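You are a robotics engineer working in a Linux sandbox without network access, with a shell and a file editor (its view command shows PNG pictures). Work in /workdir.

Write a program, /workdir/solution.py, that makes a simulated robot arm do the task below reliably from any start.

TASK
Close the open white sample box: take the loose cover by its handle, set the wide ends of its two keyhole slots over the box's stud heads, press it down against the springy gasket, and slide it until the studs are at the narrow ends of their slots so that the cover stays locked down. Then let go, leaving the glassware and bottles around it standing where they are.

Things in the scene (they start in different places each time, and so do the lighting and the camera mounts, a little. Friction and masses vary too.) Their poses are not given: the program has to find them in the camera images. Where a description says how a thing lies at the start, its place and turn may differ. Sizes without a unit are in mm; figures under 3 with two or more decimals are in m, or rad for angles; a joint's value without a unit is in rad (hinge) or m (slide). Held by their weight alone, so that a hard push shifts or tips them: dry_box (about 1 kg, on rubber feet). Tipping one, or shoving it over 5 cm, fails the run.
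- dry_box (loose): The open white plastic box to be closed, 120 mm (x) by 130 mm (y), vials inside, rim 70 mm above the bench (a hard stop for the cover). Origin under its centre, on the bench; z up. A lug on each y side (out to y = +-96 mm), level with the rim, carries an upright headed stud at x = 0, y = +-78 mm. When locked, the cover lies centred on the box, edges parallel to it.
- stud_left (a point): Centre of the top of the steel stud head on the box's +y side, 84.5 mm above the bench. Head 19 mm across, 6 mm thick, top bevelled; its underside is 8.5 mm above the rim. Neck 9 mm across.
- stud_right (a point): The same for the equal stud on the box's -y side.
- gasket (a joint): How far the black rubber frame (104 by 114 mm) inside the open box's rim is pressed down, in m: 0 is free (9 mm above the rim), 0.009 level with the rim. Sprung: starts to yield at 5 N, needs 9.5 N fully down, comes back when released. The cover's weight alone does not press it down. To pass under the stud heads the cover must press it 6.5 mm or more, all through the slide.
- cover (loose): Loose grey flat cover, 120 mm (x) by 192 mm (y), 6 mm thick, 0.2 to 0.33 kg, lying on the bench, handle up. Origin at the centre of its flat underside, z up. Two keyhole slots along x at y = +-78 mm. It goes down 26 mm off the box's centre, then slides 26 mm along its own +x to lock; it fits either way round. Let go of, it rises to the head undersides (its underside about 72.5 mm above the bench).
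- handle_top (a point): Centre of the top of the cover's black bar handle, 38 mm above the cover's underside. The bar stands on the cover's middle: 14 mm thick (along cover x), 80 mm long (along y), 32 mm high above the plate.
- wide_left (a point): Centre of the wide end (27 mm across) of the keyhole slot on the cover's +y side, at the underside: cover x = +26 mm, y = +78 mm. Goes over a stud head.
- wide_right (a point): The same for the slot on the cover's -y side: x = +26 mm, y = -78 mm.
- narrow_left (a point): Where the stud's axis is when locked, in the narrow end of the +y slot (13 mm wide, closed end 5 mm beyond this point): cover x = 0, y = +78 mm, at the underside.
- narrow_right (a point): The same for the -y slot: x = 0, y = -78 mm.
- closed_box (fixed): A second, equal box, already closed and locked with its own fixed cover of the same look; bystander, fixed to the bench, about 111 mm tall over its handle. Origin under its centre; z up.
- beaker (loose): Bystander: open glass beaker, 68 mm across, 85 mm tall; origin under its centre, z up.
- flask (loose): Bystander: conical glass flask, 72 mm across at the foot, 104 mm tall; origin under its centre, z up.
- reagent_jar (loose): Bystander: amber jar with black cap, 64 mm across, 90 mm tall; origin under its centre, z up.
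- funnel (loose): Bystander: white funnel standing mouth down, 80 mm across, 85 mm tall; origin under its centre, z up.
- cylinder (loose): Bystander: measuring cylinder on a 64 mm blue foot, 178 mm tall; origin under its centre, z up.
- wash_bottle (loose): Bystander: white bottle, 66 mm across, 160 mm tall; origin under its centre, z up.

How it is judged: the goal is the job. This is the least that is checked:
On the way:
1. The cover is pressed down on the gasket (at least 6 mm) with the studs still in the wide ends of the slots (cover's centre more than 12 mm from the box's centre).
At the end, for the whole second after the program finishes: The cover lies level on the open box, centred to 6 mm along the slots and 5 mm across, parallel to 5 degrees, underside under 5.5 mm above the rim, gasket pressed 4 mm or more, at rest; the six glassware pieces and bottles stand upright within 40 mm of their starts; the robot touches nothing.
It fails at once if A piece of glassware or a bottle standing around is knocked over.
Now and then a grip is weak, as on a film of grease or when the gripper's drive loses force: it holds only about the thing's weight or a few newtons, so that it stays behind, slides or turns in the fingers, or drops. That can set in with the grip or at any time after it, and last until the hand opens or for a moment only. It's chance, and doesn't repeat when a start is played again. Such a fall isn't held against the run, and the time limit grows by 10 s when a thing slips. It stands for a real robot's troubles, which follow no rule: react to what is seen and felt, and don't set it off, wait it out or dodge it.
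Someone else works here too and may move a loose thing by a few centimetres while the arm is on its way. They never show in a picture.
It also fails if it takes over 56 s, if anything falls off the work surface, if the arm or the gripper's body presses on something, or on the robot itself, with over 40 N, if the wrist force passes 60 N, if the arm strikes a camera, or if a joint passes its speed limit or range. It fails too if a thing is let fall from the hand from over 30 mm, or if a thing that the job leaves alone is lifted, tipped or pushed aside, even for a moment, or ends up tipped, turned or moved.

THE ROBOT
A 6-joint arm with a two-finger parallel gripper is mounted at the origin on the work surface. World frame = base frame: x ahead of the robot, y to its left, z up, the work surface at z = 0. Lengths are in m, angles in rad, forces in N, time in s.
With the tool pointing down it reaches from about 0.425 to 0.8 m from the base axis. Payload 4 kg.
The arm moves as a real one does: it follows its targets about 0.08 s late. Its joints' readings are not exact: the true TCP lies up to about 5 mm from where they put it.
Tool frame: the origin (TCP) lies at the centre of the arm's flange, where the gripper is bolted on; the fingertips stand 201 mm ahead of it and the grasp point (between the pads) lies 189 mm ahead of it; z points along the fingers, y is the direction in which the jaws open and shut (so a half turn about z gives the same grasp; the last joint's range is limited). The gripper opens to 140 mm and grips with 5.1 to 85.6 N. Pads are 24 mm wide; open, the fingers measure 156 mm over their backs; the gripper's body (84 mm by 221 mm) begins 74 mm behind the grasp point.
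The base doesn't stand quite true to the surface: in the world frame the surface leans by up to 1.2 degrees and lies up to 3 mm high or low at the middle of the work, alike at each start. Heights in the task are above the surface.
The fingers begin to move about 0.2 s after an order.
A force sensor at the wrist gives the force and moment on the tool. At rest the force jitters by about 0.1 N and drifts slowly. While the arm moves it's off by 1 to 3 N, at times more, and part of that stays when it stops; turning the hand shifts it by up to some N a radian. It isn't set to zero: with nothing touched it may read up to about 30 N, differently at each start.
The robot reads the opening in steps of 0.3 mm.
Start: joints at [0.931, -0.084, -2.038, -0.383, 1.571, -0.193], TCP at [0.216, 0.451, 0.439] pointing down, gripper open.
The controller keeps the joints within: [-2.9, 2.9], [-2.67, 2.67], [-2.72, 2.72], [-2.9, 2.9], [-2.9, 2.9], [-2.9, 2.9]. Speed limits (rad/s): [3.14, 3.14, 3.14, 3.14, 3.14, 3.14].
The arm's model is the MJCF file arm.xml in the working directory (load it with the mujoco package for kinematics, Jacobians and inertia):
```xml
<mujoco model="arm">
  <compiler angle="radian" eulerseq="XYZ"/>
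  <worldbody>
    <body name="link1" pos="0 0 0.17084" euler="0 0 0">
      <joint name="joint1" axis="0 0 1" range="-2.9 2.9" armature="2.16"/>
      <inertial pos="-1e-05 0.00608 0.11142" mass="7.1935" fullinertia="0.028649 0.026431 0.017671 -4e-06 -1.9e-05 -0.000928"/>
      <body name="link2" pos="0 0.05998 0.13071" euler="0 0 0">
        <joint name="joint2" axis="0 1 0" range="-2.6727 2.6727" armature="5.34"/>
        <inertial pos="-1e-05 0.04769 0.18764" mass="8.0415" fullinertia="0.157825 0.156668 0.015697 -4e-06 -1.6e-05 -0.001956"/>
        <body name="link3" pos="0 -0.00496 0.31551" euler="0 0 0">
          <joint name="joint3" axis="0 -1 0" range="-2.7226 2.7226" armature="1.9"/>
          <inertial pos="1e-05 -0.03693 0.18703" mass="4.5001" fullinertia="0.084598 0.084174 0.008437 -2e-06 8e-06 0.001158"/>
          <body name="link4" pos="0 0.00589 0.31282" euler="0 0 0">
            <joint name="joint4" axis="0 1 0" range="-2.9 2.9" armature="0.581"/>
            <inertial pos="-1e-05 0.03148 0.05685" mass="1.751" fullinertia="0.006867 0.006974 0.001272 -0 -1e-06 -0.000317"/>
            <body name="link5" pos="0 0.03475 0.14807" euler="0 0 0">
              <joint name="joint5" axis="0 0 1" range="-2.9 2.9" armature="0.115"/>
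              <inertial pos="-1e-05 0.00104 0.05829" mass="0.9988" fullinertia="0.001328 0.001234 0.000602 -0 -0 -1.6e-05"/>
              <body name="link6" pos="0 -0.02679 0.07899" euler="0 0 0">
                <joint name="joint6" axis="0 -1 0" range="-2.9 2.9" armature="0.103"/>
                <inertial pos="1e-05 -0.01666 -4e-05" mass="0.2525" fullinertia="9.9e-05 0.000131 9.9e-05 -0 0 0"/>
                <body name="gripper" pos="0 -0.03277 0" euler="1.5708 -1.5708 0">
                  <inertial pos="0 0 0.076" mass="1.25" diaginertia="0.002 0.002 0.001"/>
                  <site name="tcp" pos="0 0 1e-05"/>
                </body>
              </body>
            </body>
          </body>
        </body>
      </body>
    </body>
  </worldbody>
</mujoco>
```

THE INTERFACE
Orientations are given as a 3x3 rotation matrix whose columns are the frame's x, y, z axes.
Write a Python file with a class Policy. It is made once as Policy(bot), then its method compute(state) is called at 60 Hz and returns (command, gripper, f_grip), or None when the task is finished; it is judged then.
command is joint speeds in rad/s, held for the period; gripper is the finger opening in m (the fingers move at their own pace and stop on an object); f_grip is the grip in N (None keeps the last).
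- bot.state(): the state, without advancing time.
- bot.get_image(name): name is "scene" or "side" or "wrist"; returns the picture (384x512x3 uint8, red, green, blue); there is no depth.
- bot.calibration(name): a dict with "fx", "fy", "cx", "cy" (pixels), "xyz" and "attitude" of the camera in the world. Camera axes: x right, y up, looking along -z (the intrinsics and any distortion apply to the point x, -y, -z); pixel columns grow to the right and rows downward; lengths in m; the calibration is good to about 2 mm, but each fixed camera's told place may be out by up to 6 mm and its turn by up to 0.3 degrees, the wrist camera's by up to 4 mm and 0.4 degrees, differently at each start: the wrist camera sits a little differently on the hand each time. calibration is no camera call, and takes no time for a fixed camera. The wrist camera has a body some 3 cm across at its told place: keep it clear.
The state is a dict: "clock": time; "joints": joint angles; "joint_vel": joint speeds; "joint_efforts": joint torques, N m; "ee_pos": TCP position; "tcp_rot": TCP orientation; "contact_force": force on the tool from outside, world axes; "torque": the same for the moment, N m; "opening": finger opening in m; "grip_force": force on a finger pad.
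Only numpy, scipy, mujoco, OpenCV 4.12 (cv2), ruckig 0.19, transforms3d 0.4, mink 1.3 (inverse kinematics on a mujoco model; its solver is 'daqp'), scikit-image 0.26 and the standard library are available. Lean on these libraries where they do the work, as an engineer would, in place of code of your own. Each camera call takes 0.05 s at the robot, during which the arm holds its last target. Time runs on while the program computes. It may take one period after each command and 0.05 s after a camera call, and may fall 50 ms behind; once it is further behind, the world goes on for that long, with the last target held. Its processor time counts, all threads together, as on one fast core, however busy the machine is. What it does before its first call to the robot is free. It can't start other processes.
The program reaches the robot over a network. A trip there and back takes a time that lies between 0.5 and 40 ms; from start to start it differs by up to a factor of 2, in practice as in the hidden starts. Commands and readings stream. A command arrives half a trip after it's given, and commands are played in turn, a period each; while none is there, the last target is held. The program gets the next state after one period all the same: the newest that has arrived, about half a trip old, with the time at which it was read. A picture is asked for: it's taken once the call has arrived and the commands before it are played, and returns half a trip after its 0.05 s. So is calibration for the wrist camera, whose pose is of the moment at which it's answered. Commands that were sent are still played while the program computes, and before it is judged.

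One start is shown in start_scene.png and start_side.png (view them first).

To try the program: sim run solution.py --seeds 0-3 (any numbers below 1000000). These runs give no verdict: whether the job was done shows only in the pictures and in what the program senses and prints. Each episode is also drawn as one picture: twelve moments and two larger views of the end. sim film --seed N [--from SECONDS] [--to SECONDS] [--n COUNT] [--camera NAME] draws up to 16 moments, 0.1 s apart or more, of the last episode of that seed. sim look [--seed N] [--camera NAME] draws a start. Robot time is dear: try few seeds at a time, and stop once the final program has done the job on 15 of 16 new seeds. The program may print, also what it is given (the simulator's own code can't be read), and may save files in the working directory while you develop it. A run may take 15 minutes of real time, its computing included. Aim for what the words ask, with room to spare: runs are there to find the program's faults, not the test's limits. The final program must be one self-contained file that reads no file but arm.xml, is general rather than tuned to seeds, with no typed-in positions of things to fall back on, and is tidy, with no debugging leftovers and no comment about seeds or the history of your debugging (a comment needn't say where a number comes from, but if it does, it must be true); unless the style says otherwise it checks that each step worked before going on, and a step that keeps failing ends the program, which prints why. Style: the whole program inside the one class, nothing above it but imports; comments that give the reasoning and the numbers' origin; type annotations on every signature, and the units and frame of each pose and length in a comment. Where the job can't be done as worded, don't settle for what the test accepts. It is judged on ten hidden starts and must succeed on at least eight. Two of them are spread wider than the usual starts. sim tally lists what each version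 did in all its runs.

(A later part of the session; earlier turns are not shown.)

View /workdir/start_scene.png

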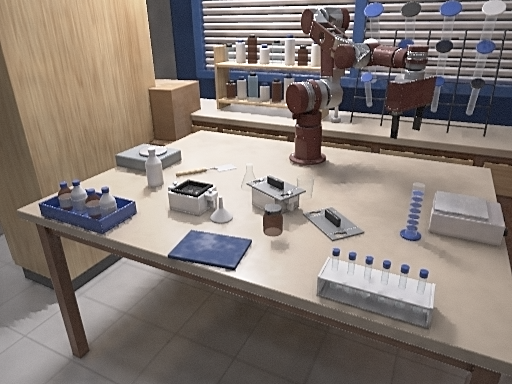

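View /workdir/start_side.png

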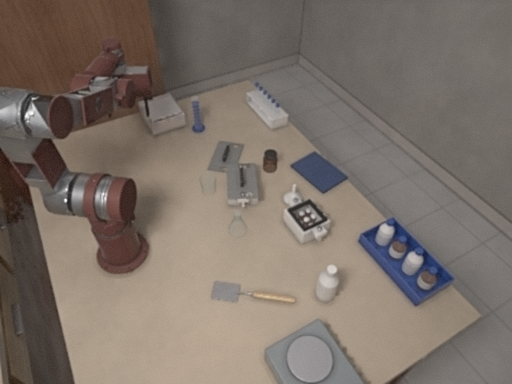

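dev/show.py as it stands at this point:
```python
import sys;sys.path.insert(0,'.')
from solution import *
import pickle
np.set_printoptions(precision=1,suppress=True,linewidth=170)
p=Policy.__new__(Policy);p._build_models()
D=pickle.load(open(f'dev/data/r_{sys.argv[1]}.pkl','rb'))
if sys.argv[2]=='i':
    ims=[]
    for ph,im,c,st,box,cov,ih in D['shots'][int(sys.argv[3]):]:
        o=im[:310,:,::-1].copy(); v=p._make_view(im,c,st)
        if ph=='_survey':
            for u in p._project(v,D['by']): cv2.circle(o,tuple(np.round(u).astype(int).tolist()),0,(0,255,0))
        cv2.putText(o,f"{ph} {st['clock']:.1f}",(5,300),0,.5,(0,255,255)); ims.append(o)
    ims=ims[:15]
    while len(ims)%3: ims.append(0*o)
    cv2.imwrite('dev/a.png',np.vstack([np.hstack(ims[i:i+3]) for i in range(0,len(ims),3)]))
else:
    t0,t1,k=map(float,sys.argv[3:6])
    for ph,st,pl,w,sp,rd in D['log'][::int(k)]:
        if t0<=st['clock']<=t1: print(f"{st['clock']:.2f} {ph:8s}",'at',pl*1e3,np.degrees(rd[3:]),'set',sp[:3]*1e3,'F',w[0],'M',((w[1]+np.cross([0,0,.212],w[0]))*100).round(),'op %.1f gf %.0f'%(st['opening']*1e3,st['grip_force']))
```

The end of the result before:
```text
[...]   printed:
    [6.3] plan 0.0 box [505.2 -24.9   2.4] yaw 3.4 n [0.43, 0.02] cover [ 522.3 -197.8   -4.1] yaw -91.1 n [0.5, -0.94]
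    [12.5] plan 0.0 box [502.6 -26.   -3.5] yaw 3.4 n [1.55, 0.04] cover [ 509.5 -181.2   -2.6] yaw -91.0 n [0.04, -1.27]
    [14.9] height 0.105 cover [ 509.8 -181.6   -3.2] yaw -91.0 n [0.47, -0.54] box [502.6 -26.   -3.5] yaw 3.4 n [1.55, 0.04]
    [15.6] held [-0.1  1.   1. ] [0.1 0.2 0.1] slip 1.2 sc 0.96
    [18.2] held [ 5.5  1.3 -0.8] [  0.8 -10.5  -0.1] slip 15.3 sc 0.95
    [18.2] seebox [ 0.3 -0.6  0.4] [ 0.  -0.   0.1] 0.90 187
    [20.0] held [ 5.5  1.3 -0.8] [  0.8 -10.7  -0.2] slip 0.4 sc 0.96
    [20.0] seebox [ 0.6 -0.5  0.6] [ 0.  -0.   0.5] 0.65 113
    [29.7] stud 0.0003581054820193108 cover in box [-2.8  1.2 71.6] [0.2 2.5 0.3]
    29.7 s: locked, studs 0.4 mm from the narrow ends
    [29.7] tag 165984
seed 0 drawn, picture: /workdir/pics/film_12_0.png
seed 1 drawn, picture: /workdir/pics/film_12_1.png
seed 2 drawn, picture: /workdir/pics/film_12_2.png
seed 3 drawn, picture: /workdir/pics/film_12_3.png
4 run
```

```bash
cd /workdir; for t in 164379 165984 166060; do echo; python dev/show.py $t l 15.4 29 14 | grep -v take_st; done; python dev/show.py 165984 i 0
```

View /workdir/dev/a.png

```text

15.51 _carry   at [190.9 149.7  94.4] [ 0.1  0.2 47.2] set [190.9 149.5 101.8] F [-1.1 -0.5  1.6] M [ 11. -18.   0.] op 79.5 gf 60
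15.74 _carry   at [191.6 148.7 104.3] [-0.1 -0.  47.1] set [188.3 148.1 104.9] F [ 0.  -0.2 -0.8] M [8. 1. 1.] op 79.5 gf 60
15.97 _carry   at [171.7 140.  104. ] [-0.1 -0.1 42.5] set [148.8 128.3 104.9] F [1.9 3.2 0.6] M [-49.  23.   1.] op 79.5 gf 60
16.21 _carry   at [107.1 101.9 103.7] [-0.1 -0.1 30.7] set [ 78.5  83.8 105. ] F [ 1.  -0.3 -1.2] M [14. 25.  2.] op 79.5 gf 60
16.44 _carry   at [ 35.2  53.8 103.1] [-0.1 -0.1 17.9] set [  6.8  36.6 105.1] F [-0.3  1.   0.8] M [-16.  -2.   2.] op 79.5 gf 60
16.68 _carry   at [-31.9  11.5 102.2] [-0.2 -0.2  5.7] set [-49.4   5.1 105.2] F [-2.2  1.4  1. ] M [-34. -26.   2.] op 79.5 gf 60
16.91 _carry   at [-58.2  -1.7 101.1] [-0.2 -0.3  0.4] set [-60.   0. 105.] F [-1.6  2.4 -0.3] M [-48. -20.   3.] op 79.5 gf 60
17.19 _carry   at [-58.6  -0.6 102.4] [-0.2 -0.7  0.1] set [-59.4  -0.2 104. ] F [-0.2 -0.4 -0.2] M [10. -5. -0.] op 79.5 gf 60
17.43 _carry   at [-54.8  -0.3 104. ] [-0.1 -0.5  0.1] set [-46.9  -0.1 104.4] F [-0.5  0.3 -0.5] M [-6.  1.  0.] op 79.5 gf 60
17.66 _carry   at [-32.5   0.1 104.9] [-0.  -0.2 -0. ] set [-27.5  -0.  105. ] F [ 1.1 -0.3  0.1] M [ 7. 14. -1.] op 79.5 gf 60
17.89 _carry   at [-26.9   0.3 104.1] [ 0.1  0.2 -0. ] set [-26.   -0.1  97.8] F [-0.9 -0.6  1.8] M [ 11. -21.  -0.] op 79.5 gf 60
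18.12 _carry   at [-24.9  -0.7  90.8] [-0.1 -0.2 -0. ] set [-26.   -0.   92.5] F [ 0.1 -0.  -0.8] M [-2. -4.  0.] op 79.5 gf 60
18.36 _carry   at [-25.5  -0.3  91.3] [-0.1 -0.1 -0. ] set [-26.   -0.   92.5] F [ 0.4  0.2 -0.3] M [-4.  1.  0.] op 79.5 gf 60
18.65 _press   at [-26.   -0.1  92.8] [ 0.1  0.1 -0.1] set [-25.9  -0.1  92.5] F [-0.3 -0.2  0. ] M [ 3. -5.  0.] op 79.5 gf 60
18.88 _press   at [-26.7   0.2  91.7] [ 0.1  0.1 -0. ] set [-26.   -0.   87.8] F [-0.3  0.1  1.4] M [-2. -3.  0.] op 79.5 gf 60
19.12 _press   at [-26.3   0.2  88.2] [0. 0. 0.] set [-26.   -0.   87.5] F [-0.1  0.1  0. ] M [-3. -1. -1.] op 79.5 gf 60
19.35 _press   at [-26.2   0.1  87.9] [0. 0. 0.] set [-26.    0.   86.5] F [ 0.2 -0.1  0.1] M [ 2.  3. -0.] op 79.5 gf 60
19.58 _press   at [-25.8  -0.1  84.7] [-0. -0.  0.] set [-26.    0.   83.7] F [ 0.3  0.1 -0.1] M [-3.  7.  0.] op 79.5 gf 60
19.82 _press   at [-25.9  -0.   82. ] [-0. -0.  0.] set [-26.    0.   80.9] F [-0.1  0.4  0.2] M [-8. -0.  0.] op 79.5 gf 60
20.05 _press   at [-25.9  -0.   79.2] [-0. -0.  0.] set [-26.    0.   78.1] F [ 0.6 -0.6  0.7] M [14. 12.  1.] op 79.5 gf 60
20.28 _press   at [-26.6   0.3  77.4] [ 0.1  0.1 -0. ] set [-26.    0.   75.3] F [ 2.1 -2.1  5.4] M [ 30.  -1. -12.] op 79.8 gf 60
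20.52 _press   at [-26.5   0.3  74.5] [ 0.1  0.1 -0. ] set [-26.    0.   72.5] F [ 1.5 -1.6  7.2] M [ 35.  -9. -12.] op 79.5 gf 60
20.75 _press   at [-26.5   0.3  72.3] [0.1 0.1 0. ] set [-26.    0.   71.1] F [ 1.1 -1.3  8. ] M [ 37.  -2. -10.] op 79.5 gf 60
20.98 _press   at [-26.5   0.3  71.1] [0.1 0.1 0. ] set [-26.    0.   69.9] F [ 0.1 -0.8  8.6] M [42. -3. -7.] op 79.5 gf 60
21.22 _press   at [-26.6   0.4  70.3] [ 0.1  0.1 -0. ] set [-26.    0.   68.8] F [ 2.9 -2.9 12.1] M [ 69.  -8. -20.] op 79.8 gf 60
21.45 _slide   at [-26.3   0.4  70.4] [0.1 0.3 0.1] set [-23.    0.   68.7] F [-3.5 -0.6 11.2] M [62. -7. 10.] op 79.5 gf 60
21.68 _slide   at [-23.3   0.3  70.5] [0.1 0.4 0.2] set [-19.5   0.   68.3] F [-5.6 -0.1 10.6] M [ 59. -13.  26.] op 79.5 gf 60
21.92 _slide   at [-20.1   0.4  70.4] [0.1 0.4 0.2] set [-16.    0.   68.1] F [-4.9 -0.5 10.9] M [69.  3. 28.] op 79.5 gf 60
22.15 _slide   at [-16.8   0.4  70.4] [0.1 0.4 0.2] set [-12.5   0.   67.8] F [-5.8 -0.6 10.8] M [ 72. -13.  28.] op 79.5 gf 60
22.38 _slide   at [-13.4   0.5  70.4] [0.1 0.4 0.2] set [-9.   0.  67.6] F [-5.6 -0.5 11.5] M [72. -8. 29.] op 79.5 gf 60
22.62 _slide   at [-10.1   0.5  70.4] [0.2 0.5 0.2] set [-5.5  0.  67.5] F [-5.9 -0.5 11.9] M [ 73. -12.  30.] op 79.5 gf 60
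22.85 _slide   at [-6.7  0.5 70.4] [0.2 0.5 0.2] set [-2.   0.  67.3] F [-6.2 -0.8 11.9] M [ 78. -18.  30.] op 79.5 gf 60
23.08 _slide   at [-3.7  0.6 70.4] [0.2 0.5 0.2] set [ 0.2  0.  67.2] F [-5.9 -1.2 11.8] M [ 85. -11.  30.] op 79.5 gf 60
23.32 _slide   at [-2.7  0.6 70.4] [0.2 0.5 0.2] set [ 1.3  0.  67.1] F [-5.8 -1.  12.4] M [81. -6. 32.] op 79.5 gf 60
23.55 _slide   at [-1.6  0.6 70.4] [0.2 0.5 0.2] set [ 2.5  0.  67. ] F [-6.  -1.  12.4] M [82. -9. 32.] op 79.5 gf 60
23.78 _slide   at [-0.5  0.5 70.4] [0.2 0.5 0.2] set [ 3.7  0.  67. ] F [-6.1 -0.9 12.5] M [ 79. -10.  33.] op 79.5 gf 60
24.02 _slide   at [ 0.5  0.5 70.4] [0.2 0.6 0.2] set [ 4.8  0.  66.9] F [-7.5 -0.8 11.4] M [ 85. -11.  27.] op 79.5 gf 60
24.25 _slide   at [ 1.3  0.5 70.5] [0.2 0.6 0.2] set [ 6.   0.  66.6] F [-8.9 -0.1 11.4] M [74. -7. 14.] op 79.5 gf 60
24.48 _slide   at [ 2.2  0.5 70.5] [0.2 0.7 0.2] set [ 7.2  0.  66.4] F [-9.3 -0.3 11.3] M [ 76. -10.  14.] op 79.5 gf 60
24.72 _let_go  at [ 3.2  0.5 70.5] [0.2 0.7 0.2] set [ 8.   0.  66.8] F [-9.4 -0.6 11.8] M [80. -8. 15.] op 79.5 gf 60
24.95 _let_go  at [ 4.6  0.4 71. ] [0.1 0.5 0.1] set [ 8.   0.  69.1] F [-8.1  0.7  7.7] M [58. -6. 16.] op 79.5 gf 60
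25.18 _let_go  at [ 6.5  0.2 71.4] [0.1 0.2 0.1] set [ 8.  0. 71.] F [-5.1  0.4  4.4] M [86. -2. 14.] op 79.5 gf 60
25.42 _let_go  at [ 8.3 -0.6 69.9] [-0.1 -0.1  0. ] set [ 8.  0. 71.] F [ 0.2 -0.8  3.4] M [13.  4.  0.] op 87.2 gf 0
25.65 _let_go  at [ 9.6 -0.8 69.9] [-0.2 -0.2 -0. ] set [ 8.  -0.  76.2] F [ 0.2 -0.1  2.4] M [3. 6. 0.] op 104.5 gf 0
25.88 _let_go  at [ 8.7 -0.3 92.1] [-0.1 -0.1 -0. ] set [  8.1  -0.  104.3] F [-1.2 -0.5  2.5] M [ 11. -21.   0.] op 104.5 gf 0

15.41 _carry   at [  -1.4 -156.2   13.8] [  1.4  -0.6 -94.4] set [  -2.2 -155.5   12.8] F [ 0.1  0.2 -2.4] M [-5. -0. -0.] op 79.5 gf 60
15.70 _carry   at [  -1.7 -155.7   13.2] [  1.5  -0.3 -94.3] set [  -1.4 -155.8   14.1] F [ 0.3 -0.1  0.1] M [1. 4. 0.] op 79.5 gf 60
15.93 _carry   at [  -3.5 -154.7   20.4] [  1.3   0.1 -94.3] set [  -1.6 -155.8   36.1] F [-0.  -0.7 -1.1] M [12. -3.  0.] op 79.5 gf 60
16.17 _carry   at [  -3.1 -155.    62.5] [  0.6   0.1 -94.3] set [  -1.9 -155.8   81.1] F [-1.1 -1.4 -0.6] M [ 12. -16.   0.] op 79.5 gf 60
16.40 _carry   at [  -1.5 -155.8  101.2] [  0.2  -0.2 -94.4] set [  -2.  -155.8  104.2] F [-1.3 -0.5  2.1] M [ 11. -35.   1.] op 79.5 gf 60
16.63 _carry   at [  -4.1 -154.3  103.9] [ -0.    0.2 -94. ] set [  -6.9 -148.9  105. ] F [-0.3 -1.   1. ] M [ 12. -20.  -1.] op 79.5 gf 60
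16.87 _carry   at [ -14.1 -131.8  104. ] [ -0.    0.1 -86.2] set [ -17.1 -119.9  105. ] F [ 0.3  1.2 -1.1] M [-27.  -0.  -1.] op 79.5 gf 60
17.10 _carry   at [ -24.1 -100.2  104.3] [  0.    0.1 -65.4] set [-27.3 -88.5 104.9] F [0.2 0.6 1.6] M [-13.  -0.  -0.] op 79.5 gf 60
17.33 _carry   at [-34.3 -68.9 104.6] [  0.    0.1 -40.1] set [-37.7 -57.2 104.9] F [ 0.1 -3.7 -0.3] M [78. -1. -1.] op 79.5 gf 60
17.57 _carry   at [-44.7 -37.8 104.8] [ -0.    0.1 -16.1] set [-48.1 -26.1 104.9] F [-0.8 -2.2  0.4] M [ 46. -17.  -0.] op 79.5 gf 60
17.80 _carry   at [-55.   -8.1 104.9] [-0.   0.1 -2.3] set [-58.3  -2.1 104.9] F [ 1.6 -1.9  1.6] M [49. 35. -1.] op 79.5 gf 60
18.03 _carry   at [-60.1  -0.2 105.2] [-0. -0. -0.] set [-60.   0. 105.] F [ 1.  -3.7  0.8] M [74. 21. -2.] op 79.5 gf 60
18.39 _carry   at [-54.9   0.9 102.6] [  0.6 -10.6  -0.3] set [-54.3   1.  102.8] F [-0.3 -0.3  0. ] M [ 2. -3.  0.] op 79.5 gf 60
18.62 _carry   at [-51.2   0.5 102.1] [ 0.6 -9.1 -0.3] set [-46.5   0.7 102.7] F [-0.6  0.4  0.3] M [-13. -10.  -0.] op 79.5 gf 60
18.86 _carry   at [-37.9   0.  102.7] [ 0.3 -4.4 -0.2] set [-32.9   0.2 103.8] F [-0.1  0.8  0.3] M [-19. -24.   0.] op 79.5 gf 60
19.09 _carry   at [-26.8  -0.3 104.1] [ 0.1 -0.6 -0.1] set [-26.3  -0.  104.9] F [ 0.9 -0.2 -0.2] M [  2. -24.   1.] op 79.5 gf 60
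19.32 _carry   at [-25.7  -0.3 101.8] [ 0.  -0.1 -0. ] set [-26.1  -0.   97.1] F [ 0.7 -0.2  1.1] M [  2. -23.   1.] op 79.5 gf 60
19.56 _carry   at [-27.2   0.1  91.1] [ 0.1  0.2 -0. ] set [-26.   -0.   92.5] F [ 0.7  0.2 -0.6] M [ -6. -22.   1.] op 79.5 gf 60
19.79 _carry   at [-26.4   0.   91.7] [ 0.   0.1 -0. ] set [-26.   -0.   92.5] F [ 1.  -0.5  0.3] M [  9. -16.   0.] op 79.5 gf 60
20.07 _press   at [-25.7  -0.1  92.7] [ 0.  -0.3 -0.1] set [-25.9  -0.   91.5] F [0.2 0.1 0.1] M [-3.  4. -0.] op 79.5 gf 60
20.31 _press   at [-25.3  -0.3  88.9] [-0.  -0.1 -0. ] set [-26.    0.   87.5] F [-0.6  0.3 -1.1] M [ -8. -13.   0.] op 79.5 gf 60
20.54 _press   at [-25.6  -0.2  87.9] [-0.  -0.1 -0. ] set [-26.    0.   87.5] F [ 0.4 -0.4 -0.1] M [ 6.  8. -1.] op 79.5 gf 60
20.77 _press   at [-25.7  -0.2  86.7] [-0.  -0.1 -0. ] set [-26.   -0.   85.1] F [-0.5 -0.5  0. ] M [  9. -11.   1.] op 79.5 gf 60
21.01 _press   at [-25.9  -0.   83.5] [-0. -0. -0.] set [-26.   -0.   82.3] F [0.  0.1 0.1] M [-3. -1.  1.] op 79.5 gf 60
21.24 _press   at [-25.9  -0.   80.7] [-0. -0. -0.] set [-26.   -0.   79.5] F [-0.3  0.2  0.4] M [-7. -7.  0.] op 79.5 gf 60
21.48 _press   at [-25.4  -0.1  78.5] [-0.  -0.1  0. ] set [-26.   -0.   76.7] F [-1.8  0.4  5.7] M [20. 25.  5.] op 79.5 gf 60
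21.71 _press   at [-25.2  -0.2  75.7] [-0.  -0.1 -0. ] set [-26.   -0.   73.9] F [-1.3 -0.3  7. ] M [30. 26. -1.] op 79.5 gf 60
21.94 _press   at [-25.2  -0.3  73. ] [-0.  -0.1 -0. ] set [-26.   -0.   71.8] F [-0.6 -0.8  7.8] M [32. 22. -0.] op 79.5 gf 60
22.18 _press   at [-25.3  -0.3  71.8] [-0.  -0.1 -0. ] set [-26.   -0.   70.6] F [ 0.2 -1.4  8.3] M [40. 27.  1.] op 79.5 gf 60
22.41 _press   at [-25.3  -0.3  70.6] [-0.  -0.1 -0. ] set [-26.   -0.   69.5] F [ 0.  -1.1  9.1] M [34. 28.  4.] op 79.5 gf 60
22.64 _press   at [-25.2  -0.4  69.6] [-0.1 -0.1 -0. ] set [-26.   -0.   68.3] F [-1.3 -1.  11.4] M [37. 43. -1.] op 79.5 gf 60
22.88 _press   at [-24.7  -0.4  69. ] [-0.1 -0.2  0. ] set [-26.   -0.   67.1] F [-0.9 -0.4 12.1] M [33. 45.  8.] op 79.8 gf 60
23.11 _slide   at [-23.9  -0.4  67.7] [-0.1 -0.2  0. ] set [-23.2  -0.   66.8] F [-1.9  0.  11.5] M [32. 41.  3.] op 79.8 gf 60
23.34 _slide   at [-21.9  -0.4  66.2] [-0.1  0.1  0. ] set [-19.7  -0.   66.5] F [-3.2 -0.9 10. ] M [44. 55.  1.] op 79.8 gf 60
23.57 _slide   at [-18.9  -0.4  65.5] [-0.   0.1  0. ] set [-16.2  -0.   66.2] F [-5.8  0.  11.3] M [45. 51.  6.] op 79.5 gf 60
23.81 _slide   at [-15.2  -0.4  65.5] [-0.   0.1  0.1] set [-12.7  -0.   66.1] F [-6.4  0.3 12.8] M [45. 58.  9.] op 79.5 gf 60
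24.04 _slide   at [-11.7  -0.4  65.6] [-0.   0.1  0.1] set [-9.2 -0.  66.2] F [-6.   0.3 13.4] M [47. 73.  9.] op 79.5 gf 60
24.27 _slide   at [-8.2 -0.4 65.6] [-0.   0.1  0.1] set [-5.7 -0.  66.2] F [-6.9  0.4 13.6] M [47. 59. 11.] op 79.5 gf 60
24.51 _slide   at [-4.7 -0.4 65.6] [-0.   0.1  0.1] set [-2.6 -0.  66.3] F [-7.1 -0.1 14. ] M [59. 57. 10.] op 79.5 gf 60
24.74 _slide   at [-3.  -0.4 65.7] [-0.   0.1  0.1] set [-1.4 -0.  66.4] F [-6.7 -0.3 13.4] M [60. 62. 10.] op 79.5 gf 60
24.98 _slide   at [-1.9 -0.4 65.7] [-0.   0.1  0.1] set [-0.2 -0.  66.4] F [-6.7  0.3 13.2] M [47. 61.  9.] op 79.5 gf 60
25.21 _slide   at [-0.7 -0.4 65.7] [-0.   0.1  0.1] set [ 0.9 -0.  66.4] F [-6.7  0.1 13.3] M [51. 59.  9.] op 79.5 gf 60
25.44 _slide   at [ 0.5 -0.4 65.7] [-0.   0.1  0.1] set [ 2.1 -0.  66.4] F [-6.7  0.1 13.3] M [51. 59.  9.] op 79.5 gf 60
25.68 _slide   at [ 1.6 -0.4 65.7] [-0.   0.1  0.1] set [ 3.3 -0.  66.4] F [-6.6 -0.2 13.3] M [57. 61.  8.] op 79.5 gf 60
25.91 _slide   at [ 2.8 -0.4 65.7] [-0.   0.1  0. ] set [ 4.4 -0.  66.5] F [-6.5 -0.2 13.3] M [56. 62.  8.] op 79.5 gf 60
26.14 _let_go  at [ 3.2 -0.4 65.8] [-0.   0.2  0. ] set [ 4.6 -0.  68.3] F [-2.3 -0.2  8.7] M [21. 36. 10.] op 79.5 gf 60
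26.38 _let_go  at [ 3.2 -0.4 68. ] [-0.   0.2  0. ] set [ 4.6 -0.  70.6] F [-1.9 -0.9  7.9] M [31. 35. 11.] op 79.5 gf 60
26.61 _let_go  at [ 2.3  0.2 68.3] [ 0.1  0.4 -0. ] set [ 4.6 -0.  70.8] F [ 1.6 -1.7 -5. ] M [ 11. -39.   7.] op 79.5 gf 60
26.84 _let_go  at [ 4.6  0.2 71. ] [-0.  0.  0.] set [ 4.9  0.  72.4] F [-0.2 -0.1  2.6] M [-1.  8.  0.] op 103.9 gf 0
27.07 _let_go  at [ 6.2  0.4 83.2] [0.  0.1 0. ] set [ 9.2  0.4 95.2] F [-0.7 -0.7  1.7] M [12. -3.  1.] op 104.5 gf 0
27.31 _let_go  at [ 13.5   0.4 114.1] [-0.1 -0.2  0. ] set [ 13.5   0.7 118.3] F [-0.7  1.1  3.6] M [-24.  -2.   0.] op 104.5 gf 0

15.49 _pick    at [ 268.5 -361.3  254.5] [-78.9 160.5   1.3] set [ 270.1 -359.7  249.8] F [-0.2  0.5  0.2] M [-7. -6. -1.] op 109.9 gf 0
15.72 _pick    at [ 270.5 -359.1  242.8] [-79.1 161.    0.7] set [ 270.5 -359.2  237.2] F [1.  1.3 0.7] M [-22.  18.  -0.] op 109.9 gf 0
15.96 _pick    at [ 270.6 -358.8  228.3] [-79.1 161.    0.7] set [ 270.9 -358.6  223.2] F [1.7 1.  0.4] M [-17.  35.  -0.] op 109.9 gf 0
16.19 _pick    at [ 270.6 -358.3  217.7] [-79.2 161.2   0.7] set [ 271.  -358.3  218.4] F [ 0.4  0.7 -1. ] M [-11.   9.  -0.] op 109.9 gf 0
16.43 _pick    at [ 271.  -358.1  218.3] [-79.2 161.    0.7] set [ 271.  -358.3  218.4] F [ 0.6  0.8 -0.4] M [-12.  10.  -0.] op 107.3 gf 0
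16.66 _carry   at [ 272.2 -356.     3.4] [   0.7    0.5 -127.7] set [ 272.1 -356.2    4. ] F [ 1.   0.9 -1.6] M [-10.  13.  -1.] op 79.5 gf 60
16.89 _carry   at [ 271.5 -356.1    9.7] [   0.6    0.5 -127.7] set [ 272.  -356.3   14. ] F [-0.1 -0.2 -1.9] M [ 9. -3. -0.] op 79.5 gf 60
17.12 _carry   at [ 272.1 -356.2   16. ] [   0.7    0.5 -127.7] set [ 271.9 -356.3   15.3] F [ 0.   1.  -3.8] M [-18.  -2.  -0.] op 79.5 gf 60
17.42 _carry   at [ 271.7 -356.7   15.7] [   1.4    0.5 -127.9] set [ 272.1 -356.8   18.6] F [0.9 0.4 0.5] M [-10.   9.  -1.] op 79.5 gf 60
17.65 _carry   at [ 269.6 -356.8   32.1] [   0.7    0.6 -127.9] set [ 272.1 -356.5   50.4] F [ 0.4 -0.8  0.1] M [16.  5. -1.] op 79.5 gf 60
17.88 _carry   at [ 271.4 -356.    78.4] [   0.4    0.2 -127.7] set [ 272.2 -356.1   92.7] F [0.7 0.1 0.7] M [-1.  9. -1.] op 79.5 gf 60
18.12 _carry   at [ 272.4 -355.6  105.2] [   0.2   -0.1 -127.6] set [ 272.  -355.8  105. ] F [1.1 0.9 1.7] M [-17.  16.  -1.] op 79.5 gf 60
18.35 _carry   at [ 263.7 -353.   104. ] [  -0.1   -0.  -126. ] set [ 252.5 -344.8  105. ] F [ 3.5 -0.8  0.5] M [ 6. 54. -3.] op 79.5 gf 60
18.58 _carry   at [ 225.1 -319.5  104.5] [   0.1   -0.  -113.9] set [ 207.6 -298.   105. ] F [ 0.7  1.6 -0.3] M [-40.   8.  -2.] op 79.5 gf 60
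18.82 _carry   at [ 176.9 -262.6  104.9] [  0.2   0.1 -93.9] set [ 159.2 -240.8  104.9] F [-0.3  2.5  0.7] M [-52. -10.  -1.] op 79.5 gf 60
19.05 _carry   at [ 128.4 -205.4  105.1] [  0.3   0.1 -73.4] set [ 110.7 -183.5  104.9] F [-4.   0.1 -0.8] M [  0. -86.  -1.] op 79.5 gf 60
19.28 _carry   at [  79.8 -148.2  105.2] [  0.3   0.1 -52.9] set [  62.  -126.3  104.9] F [-1.  -0.9  0.6] M [ 24. -26.  -2.] op 79.5 gf 60
19.52 _carry   at [ 31.3 -90.9 105.7] [  0.3   0.1 -32.4] set [ 13.3 -69.  104.8] F [-2.2 -2.4 -0.4] M [ 51. -46.  -3.] op 79.5 gf 60
19.75 _carry   at [-17.3 -35.  105.4] [  0.2   0.1 -12.6] set [-33.5 -17.6 104.8] F [-5.4 -0.9  1.3] M [  27. -112.   -3.] op 79.5 gf 60
19.98 _carry   at [-55.6  -3.1 104.9] [ 0.1  0.1 -1.3] set [-59.1  -0.5 104.9] F [-4.6 -2.2  0.3] M [ 58. -79.  -3.] op 79.5 gf 60
20.22 _carry   at [-60.1  -0.3 105.3] [ 0. -0. -0.] set [-60.   0. 105.] F [-3.3 -2.2  0.2] M [ 45. -71.  -5.] op 79.5 gf 60
20.50 _carry   at [-60.1  -0.3 104.8] [ 0.1 -0.8  0.1] set [-56.6  -0.9 104.7] F [-0.7  0.3  0.1] M [ -6. -10.   1.] op 79.5 gf 60
20.73 _carry   at [-43.4   0.  105.1] [ 0.1 -0.5  0. ] set [-34.8   1.  105. ] F [0.4 0.7 0.5] M [-16.   4.  -0.] op 79.5 gf 60
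20.97 _carry   at [-25.9   0.1 104.9] [-0.  -0.1 -0.1] set [-25.9  -0.  103.5] F [ 1.8 -0.5  0.6] M [ 7. 24.  0.] op 79.5 gf 60
21.20 _carry   at [-25.7  -0.2  96.5] [-0. -0. -0.] set [-25.9   0.   93.1] F [-0.5 -0.1  0.2] M [ -1. -19.   0.] op 79.5 gf 60
21.43 _carry   at [-26.2  -0.1  92.2] [-0.  0.  0.] set [-26.   -0.   92.5] F [0.8 0.1 0.9] M [ 2. 10.  1.] op 79.5 gf 60
21.72 _press   at [-26.    0.4  92.3] [ 0.2  0.5 -0.1] set [-26.   -0.   89.3] F [-0.5 -1.   0.9] M [16. -9. -0.] op 79.5 gf 60
21.95 _press   at [-26.9  -0.5  86.8] [-0.1  0.1  0. ] set [-26.   -0.   87.5] F [-0.1 -0.5 -0.9] M [ 6.  5. -0.] op 79.5 gf 60
22.18 _press   at [-26.1   0.3  87.3] [ 0.1 -0.   0. ] set [-26.    0.   85.7] F [-0.5  0.4  0.2] M [-8. -9. -1.] op 79.5 gf 60
22.42 _press   at [-26.2   0.   84. ] [-0. -0.  0.] set [-26.    0.   82.9] F [-0.3 -0.4 -0.5] M [ 4. -5. -0.] op 79.5 gf 60
22.65 _press   at [-26.2   0.   81.2] [ 0. -0.  0.] set [-26.    0.   80.1] F [-0.6 -0.3 -0.5] M [  4. -10.   0.] op 79.5 gf 60
22.88 _press   at [-25.9   0.3  79. ] [ 0.1 -0.1  0. ] set [-26.    0.   77.3] F [-2.3 -2.5  4.3] M [-17.   1.   1.] op 79.5 gf 60
23.12 _press   at [-25.9   0.3  76.1] [ 0.1 -0.1  0. ] set [-26.    0.   74.5] F [-2.4 -2.9  5.9] M [-14.   6.   2.] op 79.5 gf 60
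23.35 _press   at [-25.9   0.3  73.3] [ 0.  -0.1  0. ] set [-26.    0.   72.2] F [-2.1 -2.3  7.2] M [-25.  13.   3.] op 79.5 gf 60
23.58 _press   at [-25.9   0.3  72. ] [ 0.  -0.1  0. ] set [-26.   0.  71.] F [-2.  -2.7  8. ] M [-19.  14.   3.] op 79.5 gf 60
23.82 _press   at [-25.8   0.3  70.8] [ 0.1 -0.1  0. ] set [-26.    0.   69.8] F [-2.4 -3.1  8.6] M [-20.  12.   3.] op 79.5 gf 60
24.05 _slide   at [-25.5   0.5  70.4] [ 0.1 -0.1 -0. ] set [-24.    0.   69.5] F [-6.6 -7.5 18.3] M [-81.  27.  -9.] op 79.5 gf 60
24.28 _slide   at [-23.7   1.5  70.6] [0.2 0.  0. ] set [-20.5   0.   69.8] F [-7.5 -2.7 13.7] M [-88.  23. -31.] op 79.5 gf 60
24.52 _slide   at [-20.5   1.8  70.7] [0.2 0.1 0. ] set [-17.    0.   69.9] F [-7.6 -1.6 13.1] M [-87.  20. -36.] op 79.5 gf 60
24.75 _slide   at [-17.    1.9  70.7] [0.3 0.1 0. ] set [-13.5   0.   69.8] F [-7.7 -1.2 12.6] M [-92.  18. -36.] op 79.5 gf 60
24.98 _slide   at [-13.5   2.   70.7] [0.3 0.1 0. ] set [-10.    0.   69.9] F [-7.8 -0.6 13.2] M [-104.   18.  -37.] op 79.5 gf 60
25.22 _slide   at [-10.    2.1  70.8] [0.3 0.1 0. ] set [-6.5  0.  69.9] F [-7.7 -0.5 13.1] M [-105.   22.  -38.] op 79.5 gf 60
25.45 _slide   at [-6.5  2.1 70.8] [0.3 0.1 0. ] set [-3.   0.  69.8] F [-7.9 -0.9 12.9] M [-96.  18. -38.] op 79.5 gf 60
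25.68 _slide   at [-3.4  2.2 70.8] [0.3 0.1 0. ] set [-0.8  0.  69.9] F [-7.1 -0.2 13.1] M [-93.  26. -36.] op 79.5 gf 60
25.92 _slide   at [-2.4  2.2 70.8] [0.3 0.1 0. ] set [ 0.3  0.  69.9] F [-7.2 -0.5 12.8] M [-94.  33. -37.] op 79.5 gf 60
26.15 _slide   at [-1.2  2.2 70.8] [0.3 0.1 0. ] set [ 1.5  0.  70. ] F [-7.5 -0.4 12.9] M [-96.  25. -37.] op 79.5 gf 60
26.38 _slide   at [-0.1  2.2 70.8] [0.3 0.1 0. ] set [ 2.7  0.  70. ] F [-7.7 -0.6 13. ] M [-94.  22. -37.] op 79.5 gf 60
26.62 _slide   at [ 0.7  2.2 70.8] [0.3 0.1 0. ] set [ 3.8  0.  70.1] F [-10.1  -2.   15.7] M [-120.   28.  -56.] op 79.5 gf 60
26.85 _let_go  at [ 0.9  2.2 70.7] [ 0.3  0.2 -0. ] set [ 4.5  0.  71.1] F [-12.8  -3.1  17.4] M [-126.   26.  -74.] op 79.5 gf 60
27.08 _let_go  at [ 0.7  2.2 71.7] [ 0.3  0.4 -0. ] set [ 4.5  0.  73.5] F [-6.8  3.5  6. ] M [-33.   8. -55.] op 79.5 gf 60
27.32 _let_go  at [ 0.8  1.7 73.3] [0.2 0.4 0.1] set [ 4.5  0.  74.6] F [-3.5  4.7  1.8] M [-20.  10. -20.] op 79.5 gf 60
27.55 _let_go  at [ 3.5 -0.7 73.1] [-0.1  0.1  0. ] set [ 4.5  0.  74.7] F [-0.3 -0.6  2. ] M [ 5. -9. -0.] op 99.0 gf 0
27.78 _let_go  at [ 3.5 -1.  77. ] [-0.2  0.1 -0. ] set [ 4.4  0.1 86.4] F [-0.  -0.5  1. ] M [7. 2. 0.] op 104.5 gf 0
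28.02 _let_go  at [  4.3   0.2 105.4] [ 0. -0. -0.] set [  4.3   0.4 115.7] F [-0.1 -0.1  2.1] M [-0. -0. -1.] op 104.5 gf 0
```

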